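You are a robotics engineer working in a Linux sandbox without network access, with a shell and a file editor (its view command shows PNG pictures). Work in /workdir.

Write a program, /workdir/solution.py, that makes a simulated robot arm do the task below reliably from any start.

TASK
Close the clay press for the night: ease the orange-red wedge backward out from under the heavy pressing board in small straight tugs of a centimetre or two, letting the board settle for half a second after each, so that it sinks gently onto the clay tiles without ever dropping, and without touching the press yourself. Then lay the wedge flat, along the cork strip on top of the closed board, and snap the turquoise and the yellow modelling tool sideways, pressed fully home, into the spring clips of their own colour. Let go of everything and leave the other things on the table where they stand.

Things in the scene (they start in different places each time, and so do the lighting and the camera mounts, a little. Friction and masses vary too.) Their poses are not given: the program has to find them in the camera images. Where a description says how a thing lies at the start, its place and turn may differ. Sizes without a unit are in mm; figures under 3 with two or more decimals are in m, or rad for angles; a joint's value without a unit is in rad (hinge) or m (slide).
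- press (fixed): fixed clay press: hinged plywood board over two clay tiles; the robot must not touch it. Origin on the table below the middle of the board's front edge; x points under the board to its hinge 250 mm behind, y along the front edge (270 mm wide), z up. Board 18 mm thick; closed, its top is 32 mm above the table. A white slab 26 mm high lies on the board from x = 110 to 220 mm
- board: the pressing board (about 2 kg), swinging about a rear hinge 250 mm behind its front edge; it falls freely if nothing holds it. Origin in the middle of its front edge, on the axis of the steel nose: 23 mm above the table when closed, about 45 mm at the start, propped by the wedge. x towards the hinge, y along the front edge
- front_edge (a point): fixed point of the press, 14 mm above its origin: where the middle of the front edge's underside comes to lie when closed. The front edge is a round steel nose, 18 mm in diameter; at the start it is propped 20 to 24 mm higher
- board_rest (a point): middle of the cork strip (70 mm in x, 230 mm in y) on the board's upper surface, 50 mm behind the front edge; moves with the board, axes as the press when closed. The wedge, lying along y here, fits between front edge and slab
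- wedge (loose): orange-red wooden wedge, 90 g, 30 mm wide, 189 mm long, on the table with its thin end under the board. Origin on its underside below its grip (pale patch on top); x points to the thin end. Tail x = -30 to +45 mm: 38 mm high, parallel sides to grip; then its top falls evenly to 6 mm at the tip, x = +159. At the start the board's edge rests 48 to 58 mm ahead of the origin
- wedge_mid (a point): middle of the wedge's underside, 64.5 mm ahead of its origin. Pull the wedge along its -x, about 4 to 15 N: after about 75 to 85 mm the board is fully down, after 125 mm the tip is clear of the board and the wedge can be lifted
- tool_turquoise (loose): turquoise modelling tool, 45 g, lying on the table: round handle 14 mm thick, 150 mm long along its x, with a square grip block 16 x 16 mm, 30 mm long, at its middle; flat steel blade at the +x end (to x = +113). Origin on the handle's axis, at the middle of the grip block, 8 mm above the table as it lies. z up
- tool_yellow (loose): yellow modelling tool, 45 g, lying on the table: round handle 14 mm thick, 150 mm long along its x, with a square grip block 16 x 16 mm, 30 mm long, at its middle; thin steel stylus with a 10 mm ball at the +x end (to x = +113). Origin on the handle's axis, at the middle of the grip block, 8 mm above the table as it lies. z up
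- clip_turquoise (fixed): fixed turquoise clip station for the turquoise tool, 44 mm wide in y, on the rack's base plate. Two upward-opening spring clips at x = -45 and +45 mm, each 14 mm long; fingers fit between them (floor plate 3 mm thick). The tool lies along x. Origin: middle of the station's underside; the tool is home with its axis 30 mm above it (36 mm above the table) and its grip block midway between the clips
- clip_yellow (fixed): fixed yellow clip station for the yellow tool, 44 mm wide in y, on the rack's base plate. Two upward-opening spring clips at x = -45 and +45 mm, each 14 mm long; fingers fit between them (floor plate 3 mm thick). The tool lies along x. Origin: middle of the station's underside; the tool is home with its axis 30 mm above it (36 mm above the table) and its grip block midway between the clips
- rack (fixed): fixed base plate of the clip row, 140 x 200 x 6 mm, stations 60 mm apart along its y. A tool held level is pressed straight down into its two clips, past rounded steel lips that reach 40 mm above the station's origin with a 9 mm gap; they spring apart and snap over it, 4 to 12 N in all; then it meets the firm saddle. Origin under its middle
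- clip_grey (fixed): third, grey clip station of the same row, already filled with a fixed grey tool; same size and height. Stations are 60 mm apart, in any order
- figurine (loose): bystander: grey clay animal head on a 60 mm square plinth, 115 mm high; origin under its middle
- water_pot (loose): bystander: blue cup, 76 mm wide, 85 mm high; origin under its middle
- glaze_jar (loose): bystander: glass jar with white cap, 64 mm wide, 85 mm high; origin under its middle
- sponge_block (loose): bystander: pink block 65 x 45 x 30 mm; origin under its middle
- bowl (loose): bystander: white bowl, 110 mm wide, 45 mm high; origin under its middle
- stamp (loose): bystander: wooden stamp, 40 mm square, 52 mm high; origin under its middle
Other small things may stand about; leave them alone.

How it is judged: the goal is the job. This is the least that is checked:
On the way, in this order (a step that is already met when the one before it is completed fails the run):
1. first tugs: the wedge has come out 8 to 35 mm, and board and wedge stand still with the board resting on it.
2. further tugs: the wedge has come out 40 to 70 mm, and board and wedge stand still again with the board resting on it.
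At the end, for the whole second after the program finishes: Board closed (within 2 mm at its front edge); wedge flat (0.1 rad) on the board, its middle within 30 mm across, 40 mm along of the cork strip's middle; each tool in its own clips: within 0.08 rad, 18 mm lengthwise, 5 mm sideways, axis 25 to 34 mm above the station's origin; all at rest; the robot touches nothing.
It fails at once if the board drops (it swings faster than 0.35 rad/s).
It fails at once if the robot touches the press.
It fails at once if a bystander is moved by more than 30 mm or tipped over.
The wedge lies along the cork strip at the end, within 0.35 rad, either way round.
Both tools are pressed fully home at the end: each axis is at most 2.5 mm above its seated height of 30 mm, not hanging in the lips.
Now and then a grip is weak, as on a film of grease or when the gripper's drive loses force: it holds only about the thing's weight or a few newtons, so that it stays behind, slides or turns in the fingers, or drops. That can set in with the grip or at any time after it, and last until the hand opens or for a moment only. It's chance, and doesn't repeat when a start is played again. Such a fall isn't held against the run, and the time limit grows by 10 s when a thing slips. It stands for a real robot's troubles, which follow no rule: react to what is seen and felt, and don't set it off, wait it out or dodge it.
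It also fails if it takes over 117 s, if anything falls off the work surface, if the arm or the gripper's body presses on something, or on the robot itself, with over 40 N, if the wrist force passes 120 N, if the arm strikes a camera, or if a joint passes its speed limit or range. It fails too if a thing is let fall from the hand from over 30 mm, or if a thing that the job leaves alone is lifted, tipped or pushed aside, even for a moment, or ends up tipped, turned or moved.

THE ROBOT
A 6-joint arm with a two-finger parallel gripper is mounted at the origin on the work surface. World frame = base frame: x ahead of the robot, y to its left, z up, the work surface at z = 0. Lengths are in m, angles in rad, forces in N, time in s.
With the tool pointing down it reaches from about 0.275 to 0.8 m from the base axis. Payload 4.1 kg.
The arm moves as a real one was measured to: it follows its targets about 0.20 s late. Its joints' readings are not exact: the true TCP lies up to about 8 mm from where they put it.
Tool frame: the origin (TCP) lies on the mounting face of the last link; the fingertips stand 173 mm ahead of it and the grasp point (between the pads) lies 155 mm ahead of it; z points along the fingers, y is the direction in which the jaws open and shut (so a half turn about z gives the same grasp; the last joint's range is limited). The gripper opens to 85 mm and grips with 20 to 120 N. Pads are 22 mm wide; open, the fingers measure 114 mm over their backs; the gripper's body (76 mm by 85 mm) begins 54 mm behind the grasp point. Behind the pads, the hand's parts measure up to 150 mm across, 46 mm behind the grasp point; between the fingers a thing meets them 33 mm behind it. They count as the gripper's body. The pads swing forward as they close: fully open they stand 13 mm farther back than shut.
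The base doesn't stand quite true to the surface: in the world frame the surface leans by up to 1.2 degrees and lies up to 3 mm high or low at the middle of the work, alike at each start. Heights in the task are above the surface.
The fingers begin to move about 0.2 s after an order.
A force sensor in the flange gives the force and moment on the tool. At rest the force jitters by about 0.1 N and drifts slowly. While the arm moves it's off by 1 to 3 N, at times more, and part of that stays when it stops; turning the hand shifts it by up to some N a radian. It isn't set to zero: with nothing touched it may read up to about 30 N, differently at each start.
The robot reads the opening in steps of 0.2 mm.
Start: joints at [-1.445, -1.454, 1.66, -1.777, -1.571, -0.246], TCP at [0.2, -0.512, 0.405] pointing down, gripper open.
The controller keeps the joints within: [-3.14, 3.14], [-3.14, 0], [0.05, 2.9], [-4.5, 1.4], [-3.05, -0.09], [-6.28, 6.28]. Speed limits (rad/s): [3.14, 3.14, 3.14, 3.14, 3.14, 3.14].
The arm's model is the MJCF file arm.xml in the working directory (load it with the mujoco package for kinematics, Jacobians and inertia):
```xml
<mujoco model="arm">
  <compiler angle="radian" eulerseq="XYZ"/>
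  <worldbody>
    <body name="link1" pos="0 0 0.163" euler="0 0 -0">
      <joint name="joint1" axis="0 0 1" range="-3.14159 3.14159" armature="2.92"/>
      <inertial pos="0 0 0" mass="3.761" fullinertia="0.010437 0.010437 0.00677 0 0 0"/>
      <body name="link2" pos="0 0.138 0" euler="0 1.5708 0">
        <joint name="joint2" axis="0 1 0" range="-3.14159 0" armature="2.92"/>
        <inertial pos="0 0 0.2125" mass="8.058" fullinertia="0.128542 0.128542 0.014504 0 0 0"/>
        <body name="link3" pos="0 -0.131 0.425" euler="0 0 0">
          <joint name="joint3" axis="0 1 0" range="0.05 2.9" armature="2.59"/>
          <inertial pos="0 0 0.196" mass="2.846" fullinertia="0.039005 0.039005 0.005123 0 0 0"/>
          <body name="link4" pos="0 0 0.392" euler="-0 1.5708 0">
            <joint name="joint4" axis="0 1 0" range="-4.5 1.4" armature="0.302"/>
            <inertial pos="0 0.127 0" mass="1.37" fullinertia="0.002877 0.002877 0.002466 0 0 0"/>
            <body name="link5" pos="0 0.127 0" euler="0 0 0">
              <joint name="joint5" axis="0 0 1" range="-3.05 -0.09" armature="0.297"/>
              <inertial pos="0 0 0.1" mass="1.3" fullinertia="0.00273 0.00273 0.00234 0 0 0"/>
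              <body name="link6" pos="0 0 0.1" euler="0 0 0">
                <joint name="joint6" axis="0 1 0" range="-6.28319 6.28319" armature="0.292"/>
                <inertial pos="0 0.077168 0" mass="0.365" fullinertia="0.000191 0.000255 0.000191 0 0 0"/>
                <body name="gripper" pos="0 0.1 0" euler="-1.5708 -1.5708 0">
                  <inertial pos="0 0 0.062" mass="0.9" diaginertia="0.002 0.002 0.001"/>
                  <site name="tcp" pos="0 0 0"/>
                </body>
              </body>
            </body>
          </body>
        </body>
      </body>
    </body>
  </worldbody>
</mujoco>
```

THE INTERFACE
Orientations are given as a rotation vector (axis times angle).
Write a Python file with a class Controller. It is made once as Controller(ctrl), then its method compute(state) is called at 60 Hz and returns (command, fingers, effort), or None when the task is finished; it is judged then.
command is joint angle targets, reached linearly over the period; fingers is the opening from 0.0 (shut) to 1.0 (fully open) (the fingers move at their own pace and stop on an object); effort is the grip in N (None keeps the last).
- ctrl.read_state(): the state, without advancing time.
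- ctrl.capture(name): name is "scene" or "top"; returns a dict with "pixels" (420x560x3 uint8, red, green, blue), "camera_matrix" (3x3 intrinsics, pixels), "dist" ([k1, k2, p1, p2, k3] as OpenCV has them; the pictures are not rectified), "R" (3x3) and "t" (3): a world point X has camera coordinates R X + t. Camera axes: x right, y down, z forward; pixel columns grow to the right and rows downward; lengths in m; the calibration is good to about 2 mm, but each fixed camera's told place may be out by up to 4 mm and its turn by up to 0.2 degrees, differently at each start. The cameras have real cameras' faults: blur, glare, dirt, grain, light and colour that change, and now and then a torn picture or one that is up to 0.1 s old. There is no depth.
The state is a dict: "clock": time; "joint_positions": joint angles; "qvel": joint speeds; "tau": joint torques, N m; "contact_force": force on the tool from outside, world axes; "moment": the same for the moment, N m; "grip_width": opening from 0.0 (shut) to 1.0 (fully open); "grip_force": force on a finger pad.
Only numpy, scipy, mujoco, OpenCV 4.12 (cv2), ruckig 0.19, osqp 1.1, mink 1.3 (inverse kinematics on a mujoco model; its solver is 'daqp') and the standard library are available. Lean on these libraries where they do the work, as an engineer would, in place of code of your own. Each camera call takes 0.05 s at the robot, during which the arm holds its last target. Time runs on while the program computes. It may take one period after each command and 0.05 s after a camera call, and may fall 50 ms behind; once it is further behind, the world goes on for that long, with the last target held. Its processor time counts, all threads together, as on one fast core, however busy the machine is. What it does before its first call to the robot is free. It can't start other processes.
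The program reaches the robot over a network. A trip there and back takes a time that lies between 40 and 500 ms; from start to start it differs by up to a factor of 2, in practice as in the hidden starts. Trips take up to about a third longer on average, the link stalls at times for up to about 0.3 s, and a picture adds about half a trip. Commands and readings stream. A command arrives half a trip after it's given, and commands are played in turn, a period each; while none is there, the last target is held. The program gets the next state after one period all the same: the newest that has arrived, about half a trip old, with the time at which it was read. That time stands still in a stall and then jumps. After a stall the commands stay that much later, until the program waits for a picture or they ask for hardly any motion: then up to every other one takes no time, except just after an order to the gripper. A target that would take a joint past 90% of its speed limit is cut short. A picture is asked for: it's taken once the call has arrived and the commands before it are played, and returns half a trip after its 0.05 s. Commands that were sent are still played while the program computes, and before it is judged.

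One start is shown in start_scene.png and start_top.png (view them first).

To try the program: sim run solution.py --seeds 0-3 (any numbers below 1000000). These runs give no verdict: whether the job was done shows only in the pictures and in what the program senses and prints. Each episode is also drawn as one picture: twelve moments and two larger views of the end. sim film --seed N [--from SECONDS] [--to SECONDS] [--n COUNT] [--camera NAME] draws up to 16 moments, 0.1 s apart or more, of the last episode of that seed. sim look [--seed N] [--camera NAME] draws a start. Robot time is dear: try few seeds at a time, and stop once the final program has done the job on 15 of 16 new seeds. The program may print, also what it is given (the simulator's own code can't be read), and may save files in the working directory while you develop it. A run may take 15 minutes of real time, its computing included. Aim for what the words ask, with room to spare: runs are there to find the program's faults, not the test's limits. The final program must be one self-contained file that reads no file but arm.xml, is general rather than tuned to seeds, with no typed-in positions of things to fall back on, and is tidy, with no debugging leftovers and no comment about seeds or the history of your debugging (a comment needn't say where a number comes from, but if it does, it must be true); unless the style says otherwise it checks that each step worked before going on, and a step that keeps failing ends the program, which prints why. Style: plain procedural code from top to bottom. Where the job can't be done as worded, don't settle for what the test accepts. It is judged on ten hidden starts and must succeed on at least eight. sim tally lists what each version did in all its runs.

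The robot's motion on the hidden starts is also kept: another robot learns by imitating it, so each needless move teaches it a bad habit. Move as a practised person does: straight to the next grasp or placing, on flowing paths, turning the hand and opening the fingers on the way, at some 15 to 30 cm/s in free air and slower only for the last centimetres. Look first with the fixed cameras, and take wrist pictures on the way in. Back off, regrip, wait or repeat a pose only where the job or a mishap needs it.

View /workdir/start_scene.png

View /workdir/start_top.png

```bash
cd /workdir; ls -la; cat arm.xml | head -5; sim --help; sim run --help; sim look --help; sim film --help; nproc; python -V
```

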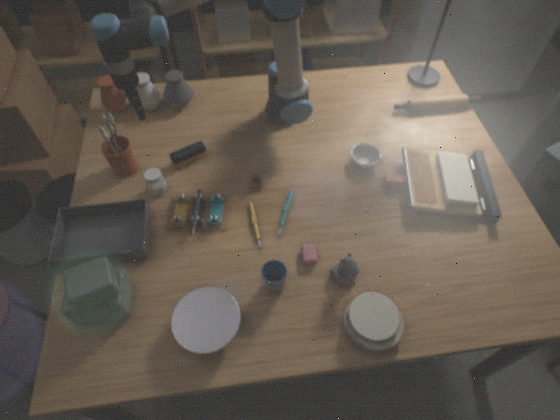

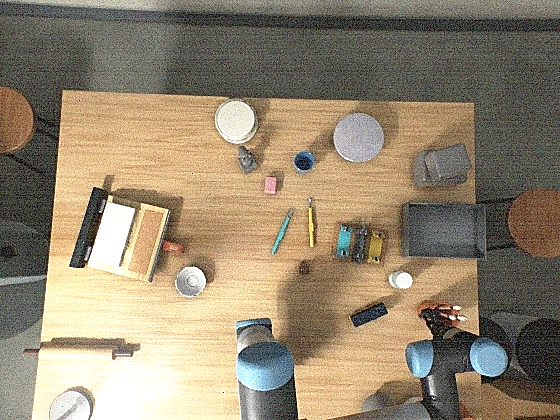

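```text
total 992
drwxr-xr-x  3 agent agent   4096 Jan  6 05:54 .
drwxr-xr-x 23 root  root    4096 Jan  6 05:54 ..
-rw-r--r--  1 agent agent   1903 Jan  1  1970 arm.xml
drwxr-xr-x  2 agent agent   4096 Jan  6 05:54 pics
-rw-r--r--  1 agent agent 399813 Jan  1  1970 start_scene.png
-rw-r--r--  1 agent agent 597624 Jan  1  1970 start_top.png
<mujoco model="arm">
  <compiler angle="radian" eulerseq="XYZ"/>
  <worldbody>
    <body name="link1" pos="0 0 0.163" euler="0 0 -0">
      <joint name="joint1" axis="0 0 1" range="-3.14159 3.14159" armature="2.92"/>
usage: sim [-h] {run,look,film,tally} ...

positional arguments:
  {run,look,film,tally}

options:
  -h, --help            show this help message and exit
usage: sim run [-h] [--seeds SEEDS] [--film] program

positional arguments:
  program

options:
  -h, --help     show this help message and exit
  --seeds SEEDS
  --film
usage: sim look [-h] [--seed SEED] [--camera CAMERA]

options:
  -h, --help       show this help message and exit
  --seed SEED
  --camera CAMERA
usage: sim film [-h] [--seed SEED] [--from START] [--to STOP] [--n N]
                [--camera CAMERA]

options:
  -h, --help       show this help message and exit
  --seed SEED
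  --from START
  --to STOP
  --n N
  --camera CAMERA
4
Python 3.13.15
```

```bash
cd /workdir; mkdir -p data dev; cat > dev/grab.py <<'E'
import pickle,time,os,numpy as np
class Controller:
    def __init__(s,ctrl): s.c=ctrl
    def compute(s,st):
        out={'top':[],'scene':[]}
        print({k:np.round(v,3) for k,v in st.items()})
        for i in range(5):
            for n in out:
                out[n].append(s.c.capture(n))
            print(s.c.read_state()['clock'])
        for n in out: print(n,{k:np.round(v,4).tolist() for k,v in out[n][0].items() if k!='pixels'})
        f='data/g_%d.pkl'%int(abs(out['top'][0]['t'][0])*1e7%1e6)
        pickle.dump(out,open(f,'wb')); print('saved',f,os.getcwd())
        return None
E
time sim run dev/grab.py --seeds 0-3; sim look --seed 5; ls -la pics data
```

```text
seed 0: ran (4.19 s)
  peaks (forces smoothed over 0.04 s; joint_speed as a share of its limit): {'wrist_N': 0.02, 'joint_speed': 0.0}
  printed:
    {'clock': np.float64(0.0), 'joint_positions': array([-1.445, -1.454,  1.66 , -1.777, -1.571, -0.246]), 'qvel': array([-0.   , -0.   , -0.002,  0.   , -0.001,  0.   ]), 'tau': array([ 6.1000e-01, -2.7906e+01, -2.2580e+01, -2.5490e+00,  1.5000e-02,
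            2.4000e-02]), 'contact_force': array([  9.041,  17.194, -28.789]), 'moment': array([ 0.547, -0.036,  0.151]), 'grip_force': np.float64(0.0), 'grip_width': np.float64(1.0)}
    0.5417
    1.0917
    1.6583
    2.25
    2.8083
    top {'camera_matrix': [[351.3125, 0.0, 279.85], [0.0, 351.3125, 224.025], [0.0, 0.0, 1.0]], 'dist': [0.0427, 0.0, 0.0, 0.0, 0.0], 'R': [[-0.0058, -1.0, 0.0077], [-0.9967, 0.0052, -0.0806], [0.0806, -0.0081, -0.9967]], 't': [-0.0674, 0.5474, 1.277]}
    scene {'camera_matrix': [[403.1533, 0.0, 281.7225], [0.0, 403.2758, 209.9842], [0.0, 0.0, 1.0]], 'dist': [0.0, 0.0, 0.0, 0.0, 0.0], 'R': [[0.1709, 0.9853, -0.0049], [0.8018, -0.1419, -0.5806], [-0.5727, 0.0953, -0.8142]], 't': [-0.0371, -0.4036, 1.6649]}
    saved data/g_674038.pkl /workdir
seed 1: ran (4.05 s)
  peaks (forces smoothed over 0.04 s; joint_speed as a share of its limit): {'wrist_N': 0.02, 'joint_speed': 0.0}
  printed:
    {'clock': np.float64(0.0), 'joint_positions': array([-1.445, -1.453,  1.66 , -1.777, -1.571, -0.246]), 'qvel': array([-0.001,  0.   , -0.001,  0.001,  0.   ,  0.001]), 'tau': array([  0.623, -27.985, -22.55 ,  -2.54 ,   0.083,   0.057]), 'contact_force': array([  2.51 , -16.522,  -7.427]), 'moment': array([ 0.039, -0.   ,  0.022]), 'grip_force': np.float64(0.0), 'grip_width': np.float64(1.0)}
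    0.475
    1.0417
    1.5917
    2.1583
    2.675
    top {'camera_matrix': [[351.3125, 0.0, 279.85], [0.0, 351.3125, 224.025], [0.0, 0.0, 1.0]], 'dist': [0.0427, 0.0, 0.0, 0.0, 0.0], 'R': [[-0.0201, -0.9998, 0.0041], [-0.9958, 0.0197, -0.089], [0.0889, -0.0059, -0.996]], 't': [-0.0468, 0.5462, 1.2967]}
    scene {'camera_matrix': [[403.1533, 0.0, 281.7225], [0.0, 403.2758, 209.9842], [0.0, 0.0, 1.0]], 'dist': [0.0, 0.0, 0.0, 0.0, 0.0], 'R': [[0.208, 0.9781, -0.0032], [0.7855, -0.169, -0.5954], [-0.5829, 0.1213, -0.8035]], 't': [-0.0666, -0.3974, 1.6448]}
    saved data/g_468234.pkl /workdir
seed 2: ran (4.12 s)
  peaks (forces smoothed over 0.04 s; joint_speed as a share of its limit): {'wrist_N': 0.02, 'joint_speed': 0.0}
  printed:
    {'clock': np.float64(0.0), 'joint_positions': array([-1.445, -1.453,  1.66 , -1.777, -1.571, -0.246]), 'qvel': array([-0.001, -0.   , -0.001,  0.001, -0.   , -0.   ]), 'tau': array([ 6.1000e-01, -2.8039e+01, -2.2582e+01, -2.5500e+00,  2.1000e-02,
           -4.4000e-02]), 'contact_force': array([ -0.678,  -6.189, -24.74 ]), 'moment': array([ 0.154, -0.369,  0.089]), 'grip_force': np.float64(0.0), 'grip_width': np.float64(1.0)}
    0.5333
    1.1167
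    1.6917
    2.2167
    2.7417
    top {'camera_matrix': [[351.3125, 0.0, 279.85], [0.0, 351.3125, 224.025], [0.0, 0.0, 1.0]], 'dist': [0.0427, 0.0, 0.0, 0.0, 0.0], 'R': [[0.0154, -0.9994, 0.0298], [-0.9963, -0.0178, -0.084], [0.0844, -0.0284, -0.996]], 't': [-0.0787, 0.548, 1.3]}
    scene {'camera_matrix': [[403.1533, 0.0, 281.7225], [0.0, 403.2758, 209.9842], [0.0, 0.0, 1.0]], 'dist': [0.0, 0.0, 0.0, 0.0, 0.0], 'R': [[0.1682, 0.9855, -0.0215], [0.7983, -0.149, -0.5836], [-0.5783, 0.081, -0.8118]], 't': [-0.023, -0.4195, 1.6676]}
    saved data/g_787388.pkl /workdir
seed 3: ran (4.79 s)
  peaks (forces smoothed over 0.04 s; joint_speed as a share of its limit): {'wrist_N': 0.02, 'joint_speed': 0.0}
  printed:
    {'clock': np.float64(0.0), 'joint_positions': array([-1.445, -1.453,  1.66 , -1.777, -1.571, -0.246]), 'qvel': array([-0.001,  0.   , -0.001,  0.001, -0.001, -0.   ]), 'tau': array([ 5.5900e-01, -2.8129e+01, -2.2596e+01, -2.4820e+00,  5.0000e-02,
           -9.0000e-03]), 'contact_force': array([8.155, 0.069, 0.961]), 'moment': array([-0.011, -0.106,  0.068]), 'grip_force': np.float64(0.0), 'grip_width': np.float64(1.0)}
    0.5583
    1.2667
    1.95
    2.7167
    3.3917
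    top {'camera_matrix': [[351.3125, 0.0, 279.85], [0.0, 351.3125, 224.025], [0.0, 0.0, 1.0]], 'dist': [0.0427, 0.0, 0.0, 0.0, 0.0], 'R': [[0.0232, -0.9997, -0.0028], [-0.9981, -0.023, -0.0576], [0.0576, 0.0042, -0.9983]], 't': [-0.0555, 0.5262, 1.3164]}
    scene {'camera_matrix': [[403.1533, 0.0, 281.7225], [0.0, 403.2758, 209.9842], [0.0, 0.0, 1.0]], 'dist': [0.0, 0.0, 0.0, 0.0, 0.0], 'R': [[0.1763, 0.9843, -0.0131], [0.7976, -0.1506, -0.5841], [-0.5769, 0.0925, -0.8116]], 't': [-0.0271, -0.4188, 1.6692]}
    saved data/g_555189.pkl /workdir
4 run
picture: /workdir/pics/look_1.png
data:
total 27592
drwxr-xr-x 2 agent agent    4096 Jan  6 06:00 .
drwxr-xr-x 5 agent agent    4096 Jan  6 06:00 ..
-rw-r--r-- 1 agent agent 7060150 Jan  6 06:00 g_468234.pkl
-rw-r--r-- 1 agent agent 7060150 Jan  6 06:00 g_555189.pkl
-rw-r--r-- 1 agent agent 7060150 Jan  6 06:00 g_674038.pkl
-rw-r--r-- 1 agent agent 7060150 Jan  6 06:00 g_787388.pkl

pics:
total 444
drwxr-xr-x 2 agent agent   4096 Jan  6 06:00 .
drwxr-xr-x 5 agent agent   4096 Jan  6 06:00 ..
-rw-r--r-- 1 agent agent 446086 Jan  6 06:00 look_1.png

real	0m24.421s
user	0m0.073s
sys	0m0.032s
```

```bash
cd /workdir; mv data/g_674038.pkl data/s0.pkl; mv data/g_468234.pkl data/s1.pkl; mv data/g_787388.pkl data/s2.pkl; mv data/g_555189.pkl data/s3.pkl
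cat > dev/v1.py <<'E'
import pickle,numpy as np,cv2
rows=[]
for s in range(4):
    d=pickle.load(open(f'data/s{s}.pkl','rb'))
    a=np.mean([x['pixels'] for x in d['top']],0)[110:350,40:520]
    b=np.mean([x['pixels'] for x in d['scene']],0)[90:330,50:530]
    im=np.vstack([a,b]).astype(np.uint8)
    cv2.imwrite(f'pics/a{s}.png',cv2.resize(im,None,fx=3,fy=3,interpolation=cv2.INTER_CUBIC)[...,::-1])
E
python dev/v1.py
```

View /workdir/pics/a0.png

View /workdir/pics/a1.png

View /workdir/pics/a2.png

View /workdir/pics/a3.png

View /workdir/pics/look_1.png

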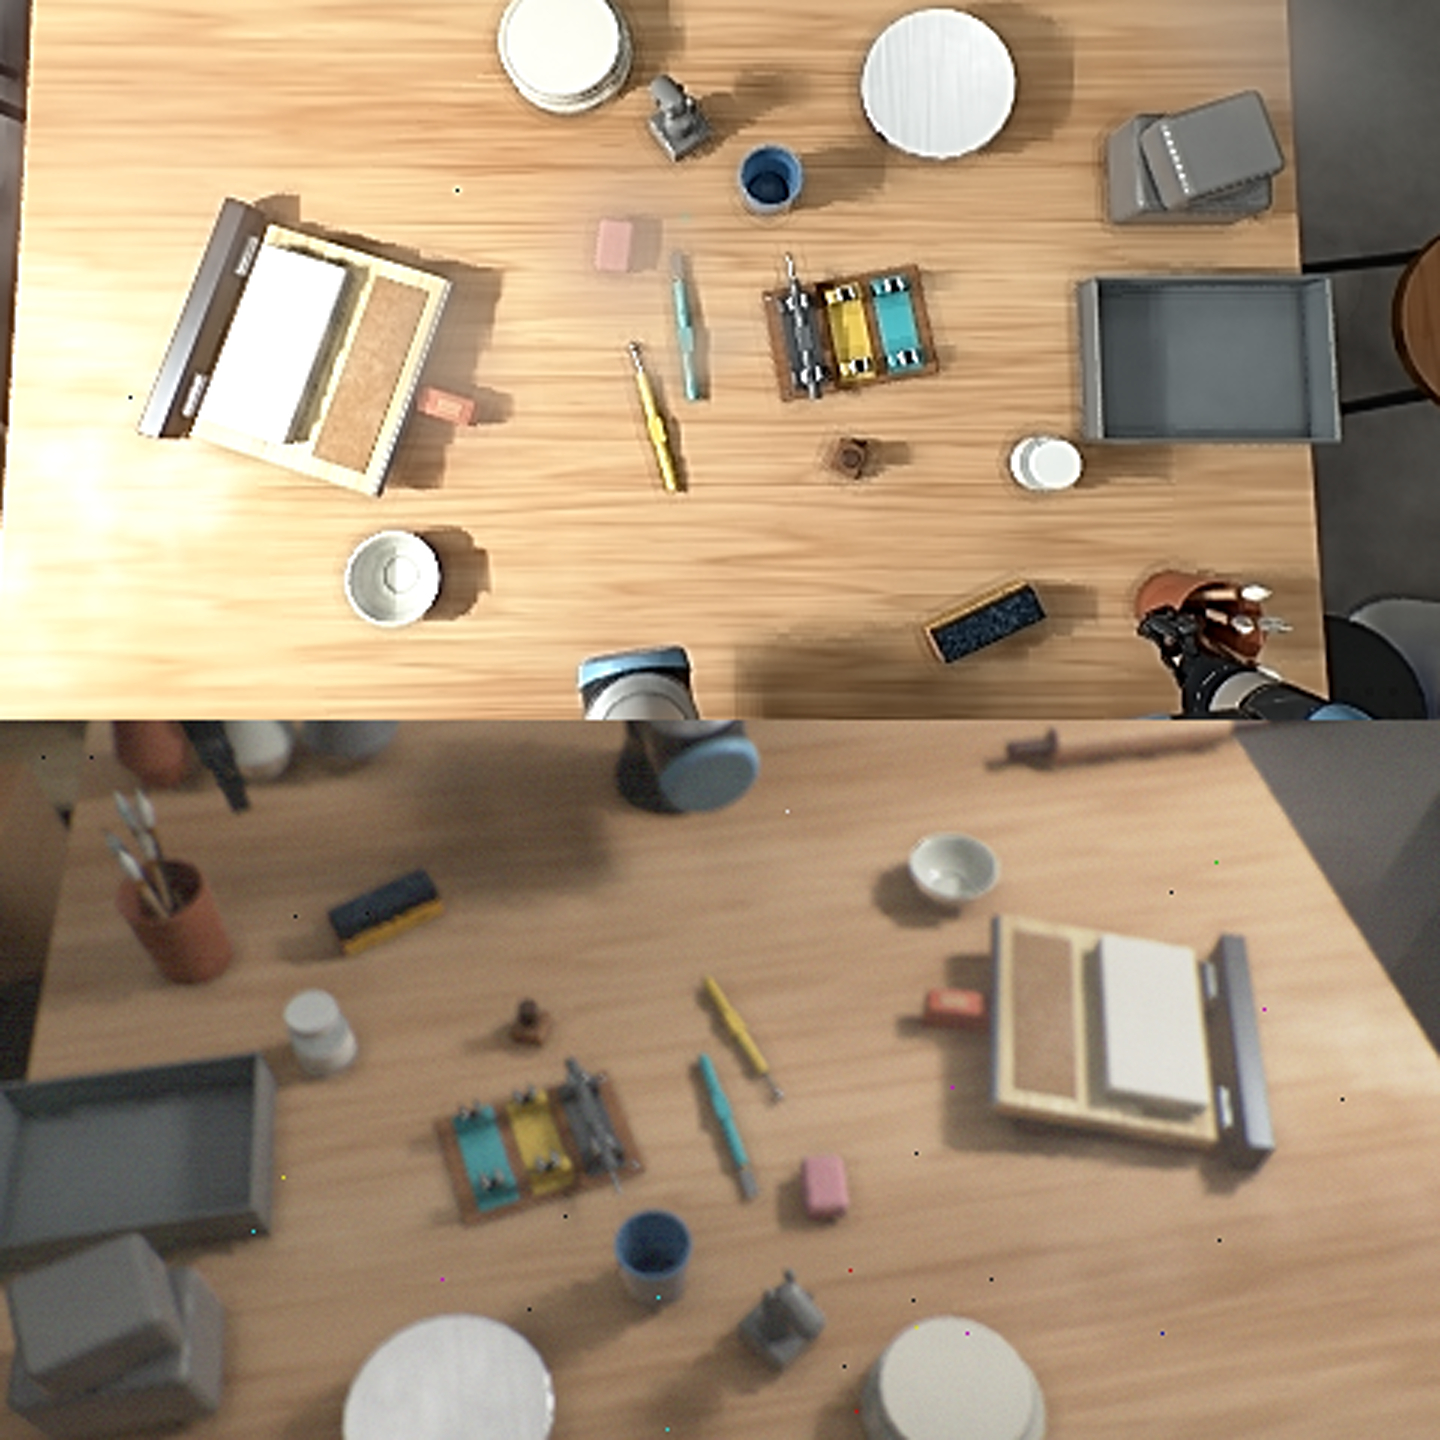

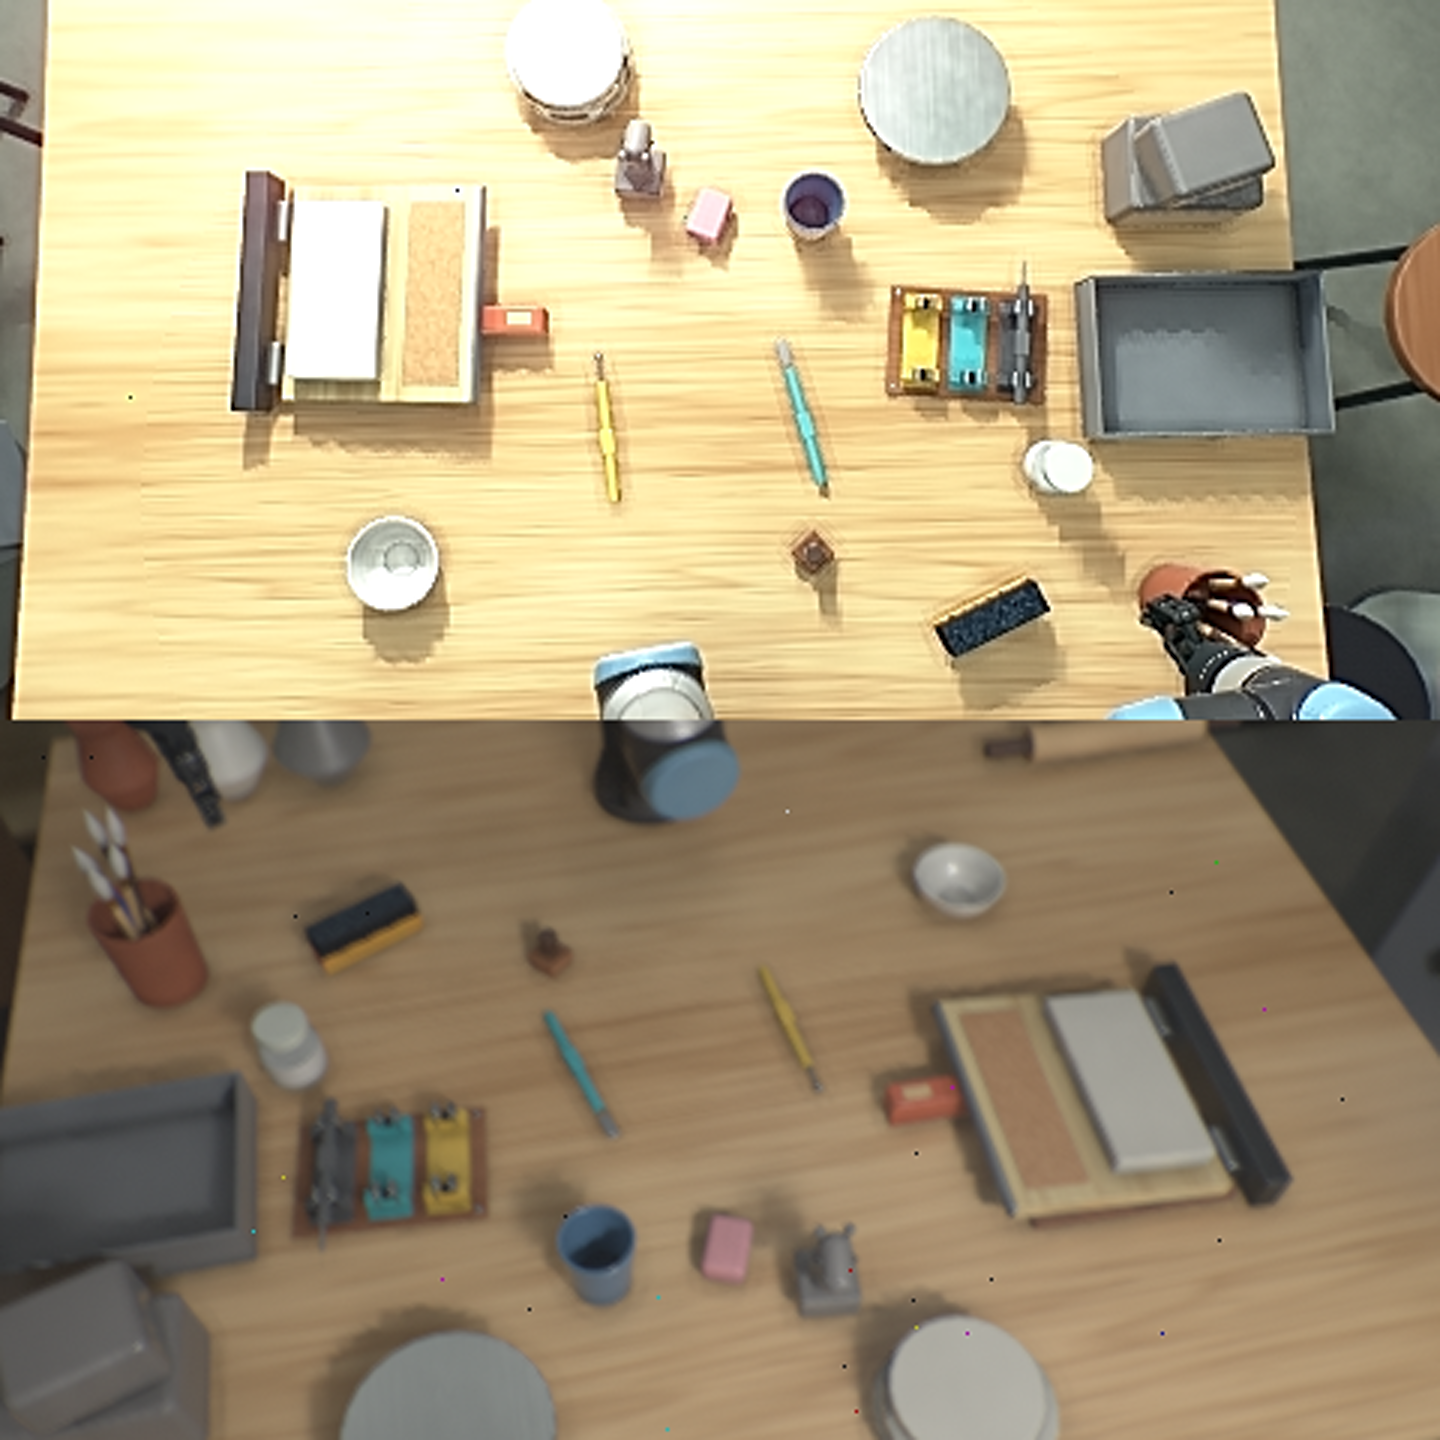

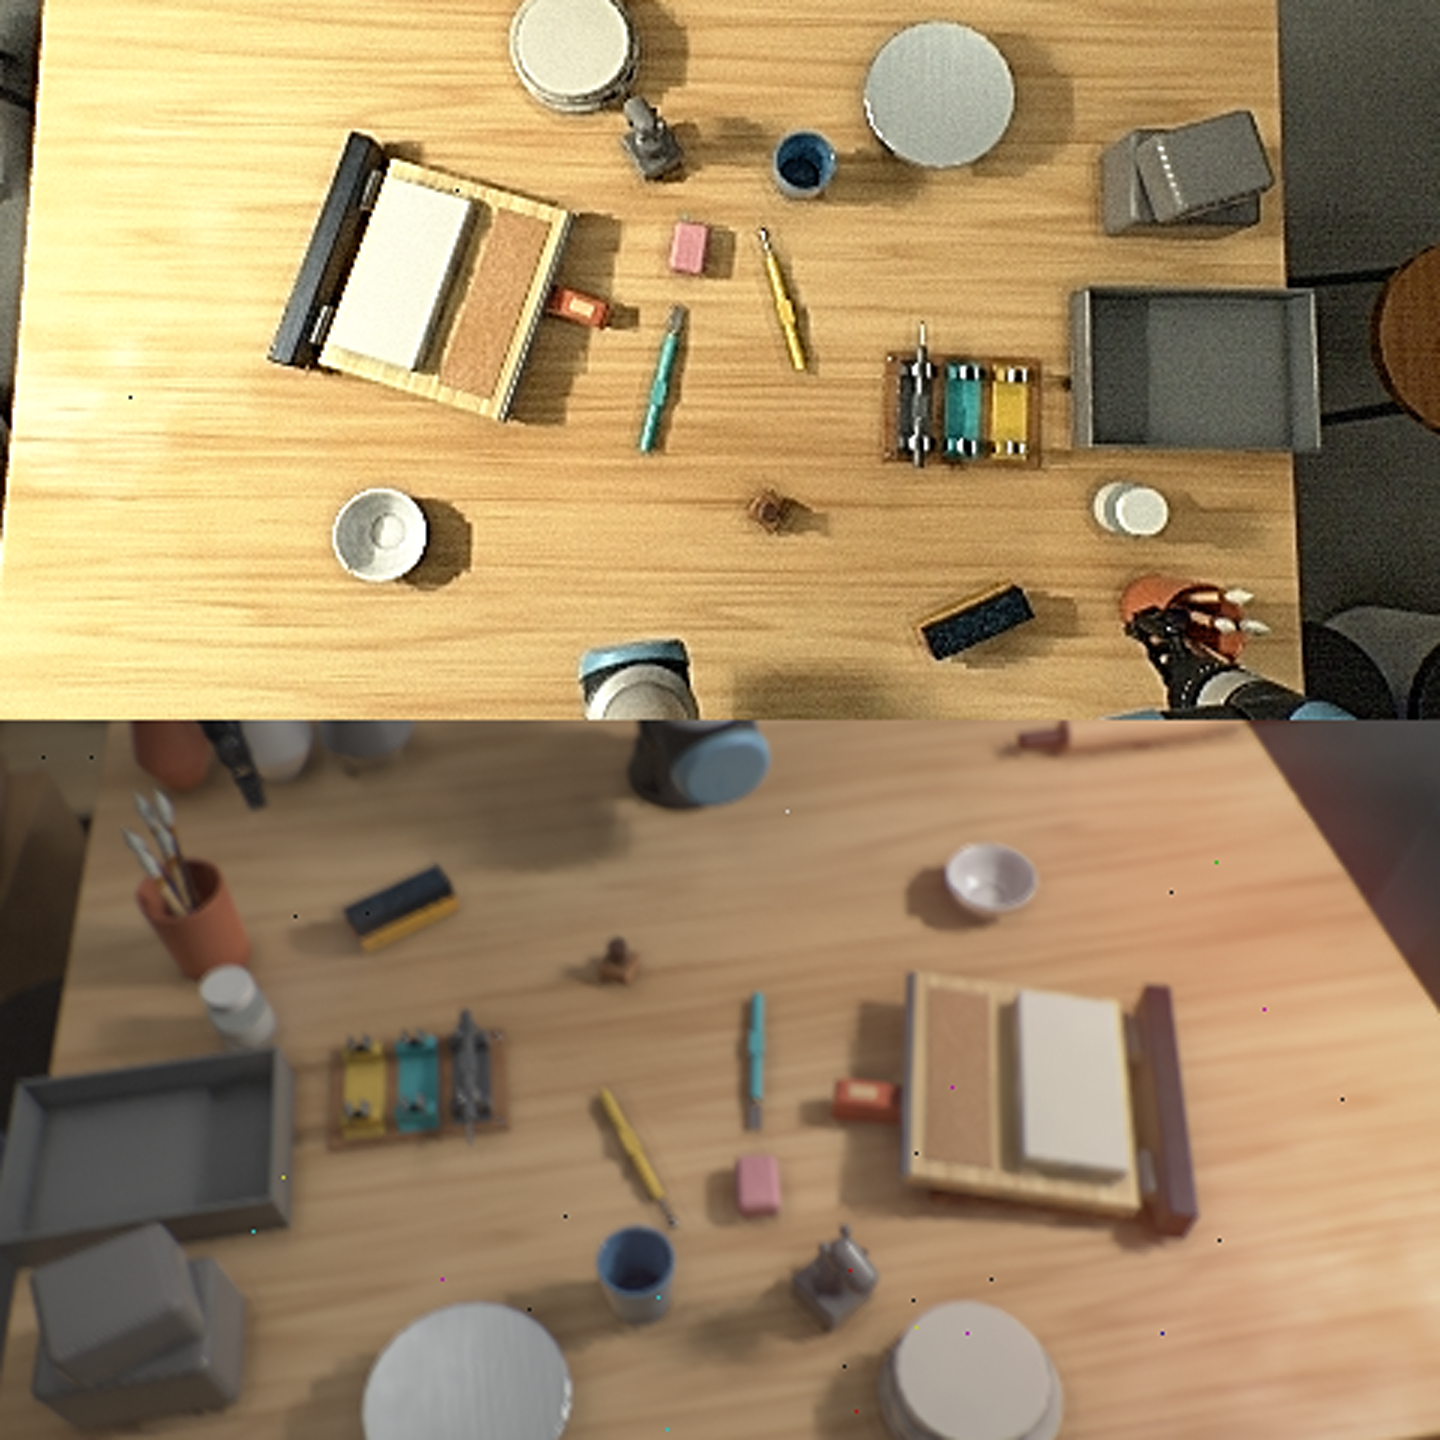

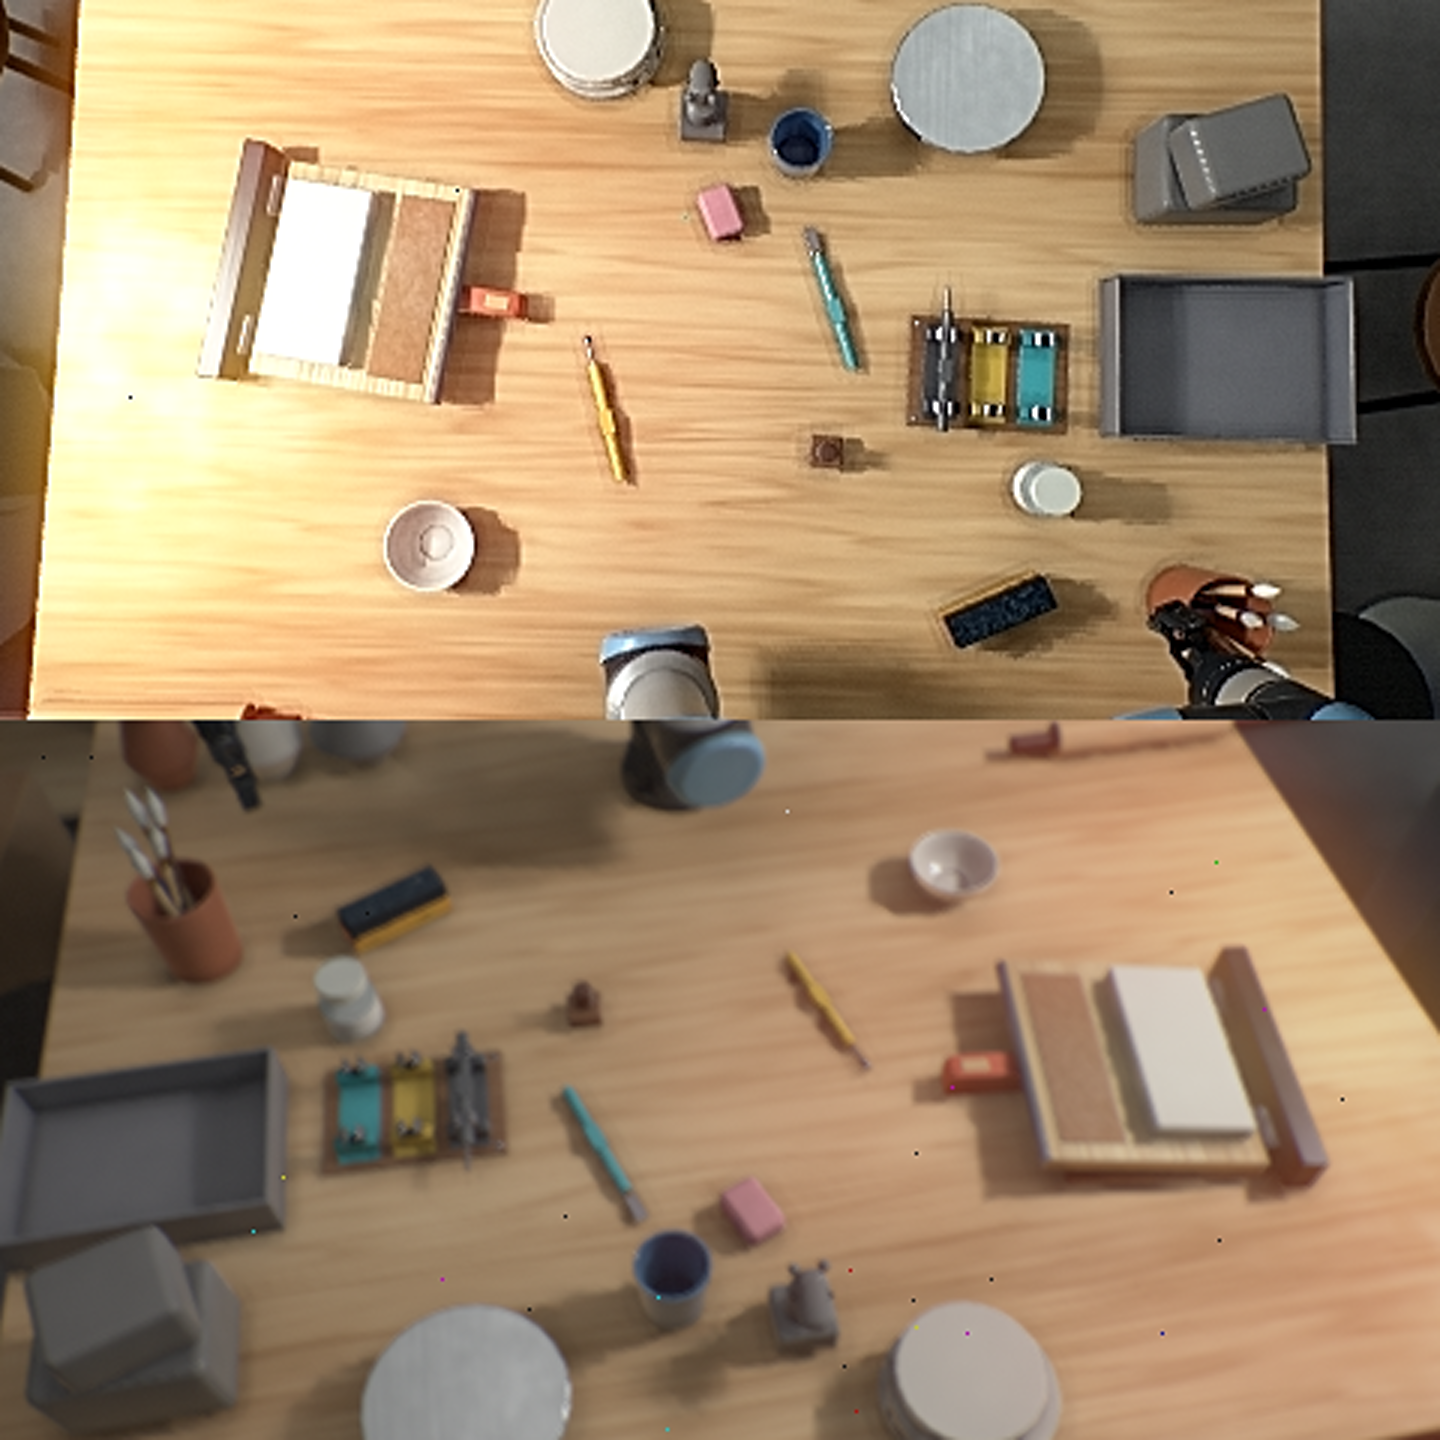

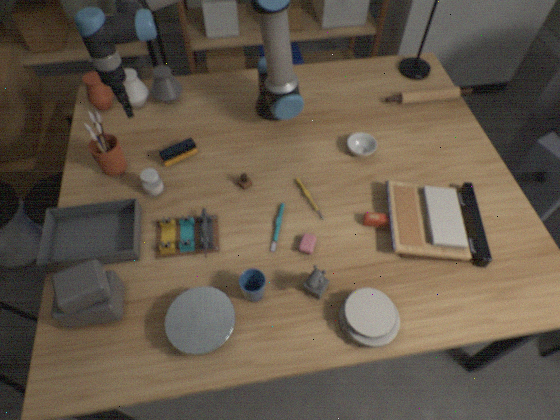

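```bash
cd /workdir; cat > dev/u.py <<'E'
import pickle,numpy as np,cv2
def proj(c,X):
    X=np.asarray(X,float); p=X@np.array(c['R']).T+c['t']; u=p[...,:2]/p[...,2:]
    r2=(u**2).sum(-1,keepdims=True); u=u*(1+c['dist'][0]*r2); K=np.array(c['camera_matrix'])
    return u*[K[0,0],K[1,1]]+K[:2,2]
def ortho(c,im,cx,cy,z,hx,hy,res):
    xs=np.arange(cx+hx,cx-hx,-res); ys=np.arange(cy+hy,cy-hy,-res)
    X=np.stack(np.broadcast_arrays(xs[:,None],ys[None],z),-1); u=proj(c,X).astype(np.float32)
    return cv2.remap(im.astype(np.float32),u[...,0],u[...,1],cv2.INTER_CUBIC)
def save(n,im): cv2.imwrite(f'/workdir/pics/{n}.png',np.clip(im,0,255).astype(np.uint8)[...,::-1])
E
cat > dev/v2.py <<'E'
from u import *
rows=[]
for s in (1,2):
    d=pickle.load(open(f'data/s{s}.pkl','rb'))
    for n in d:
        c=d[n][0]; print(-np.array(c['R']).T@c['t'],[x['pixels'].mean((0,1)).round(1) for x in d[n]])
        rows.append(ortho(c,np.mean([x['pixels'] for x in d[n]],0),.5,.09,.02,.17,.54,.0006))
save('o',np.vstack(rows[2:])); save('o1',np.vstack(rows[:2]))
E
python dev/v2.py; time sim look --seed 6 --camera top; sim look --seed 6 --camera foo; sim tally
```

View /workdir/pics/o.png

View /workdir/pics/o1.png

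```text
[ 0.42772785 -0.04990774  1.3403469 ] [array([169.8, 161.3, 131.7]), array([168.7, 160. , 130.3]), array([169.8, 161.3, 131.7]), array([167.2, 158.1, 128.4]), array([169.8, 161.3, 131.7])]
[ 1.28469873 -0.20160578  1.08474396] [array([115.2, 102.5,  85.6]), array([114.8, 102.1,  85.3]), array([115.2, 102.5,  85.6]), array([109.7,  97.6,  81.5]), array([115.1, 102.3,  85.4])]
[ 0.4374551  -0.03197899  1.34314943] [array([148.3, 131.8,  95.9]), array([146.9, 130.3,  94.6]), array([147.6, 131. ,  95.1]), array([147.1, 130.5,  94.8]), array([148.5, 132. ,  96. ])]
[ 1.30313695 -0.17492381  1.1084843 ] [array([118.7, 100.8,  82.9]), array([118.7, 100.9,  83. ]), array([118.9, 101.1,  83.2]), array([118.8, 101. ,  83.1]), array([117.9, 100.2,  82.4])]
picture: /workdir/pics/look_2.png
version 1, dev/grab.py: 4 runs, on seeds 0-3; peak wrist force 0 N, highest fall 0 mm, largest shift of a thing to be left alone 0 mm
The program as it stands hasn't run.

real	0m6.461s
user	0m0.072s
sys	0m0.013s
refused: cameras: scene, top
```

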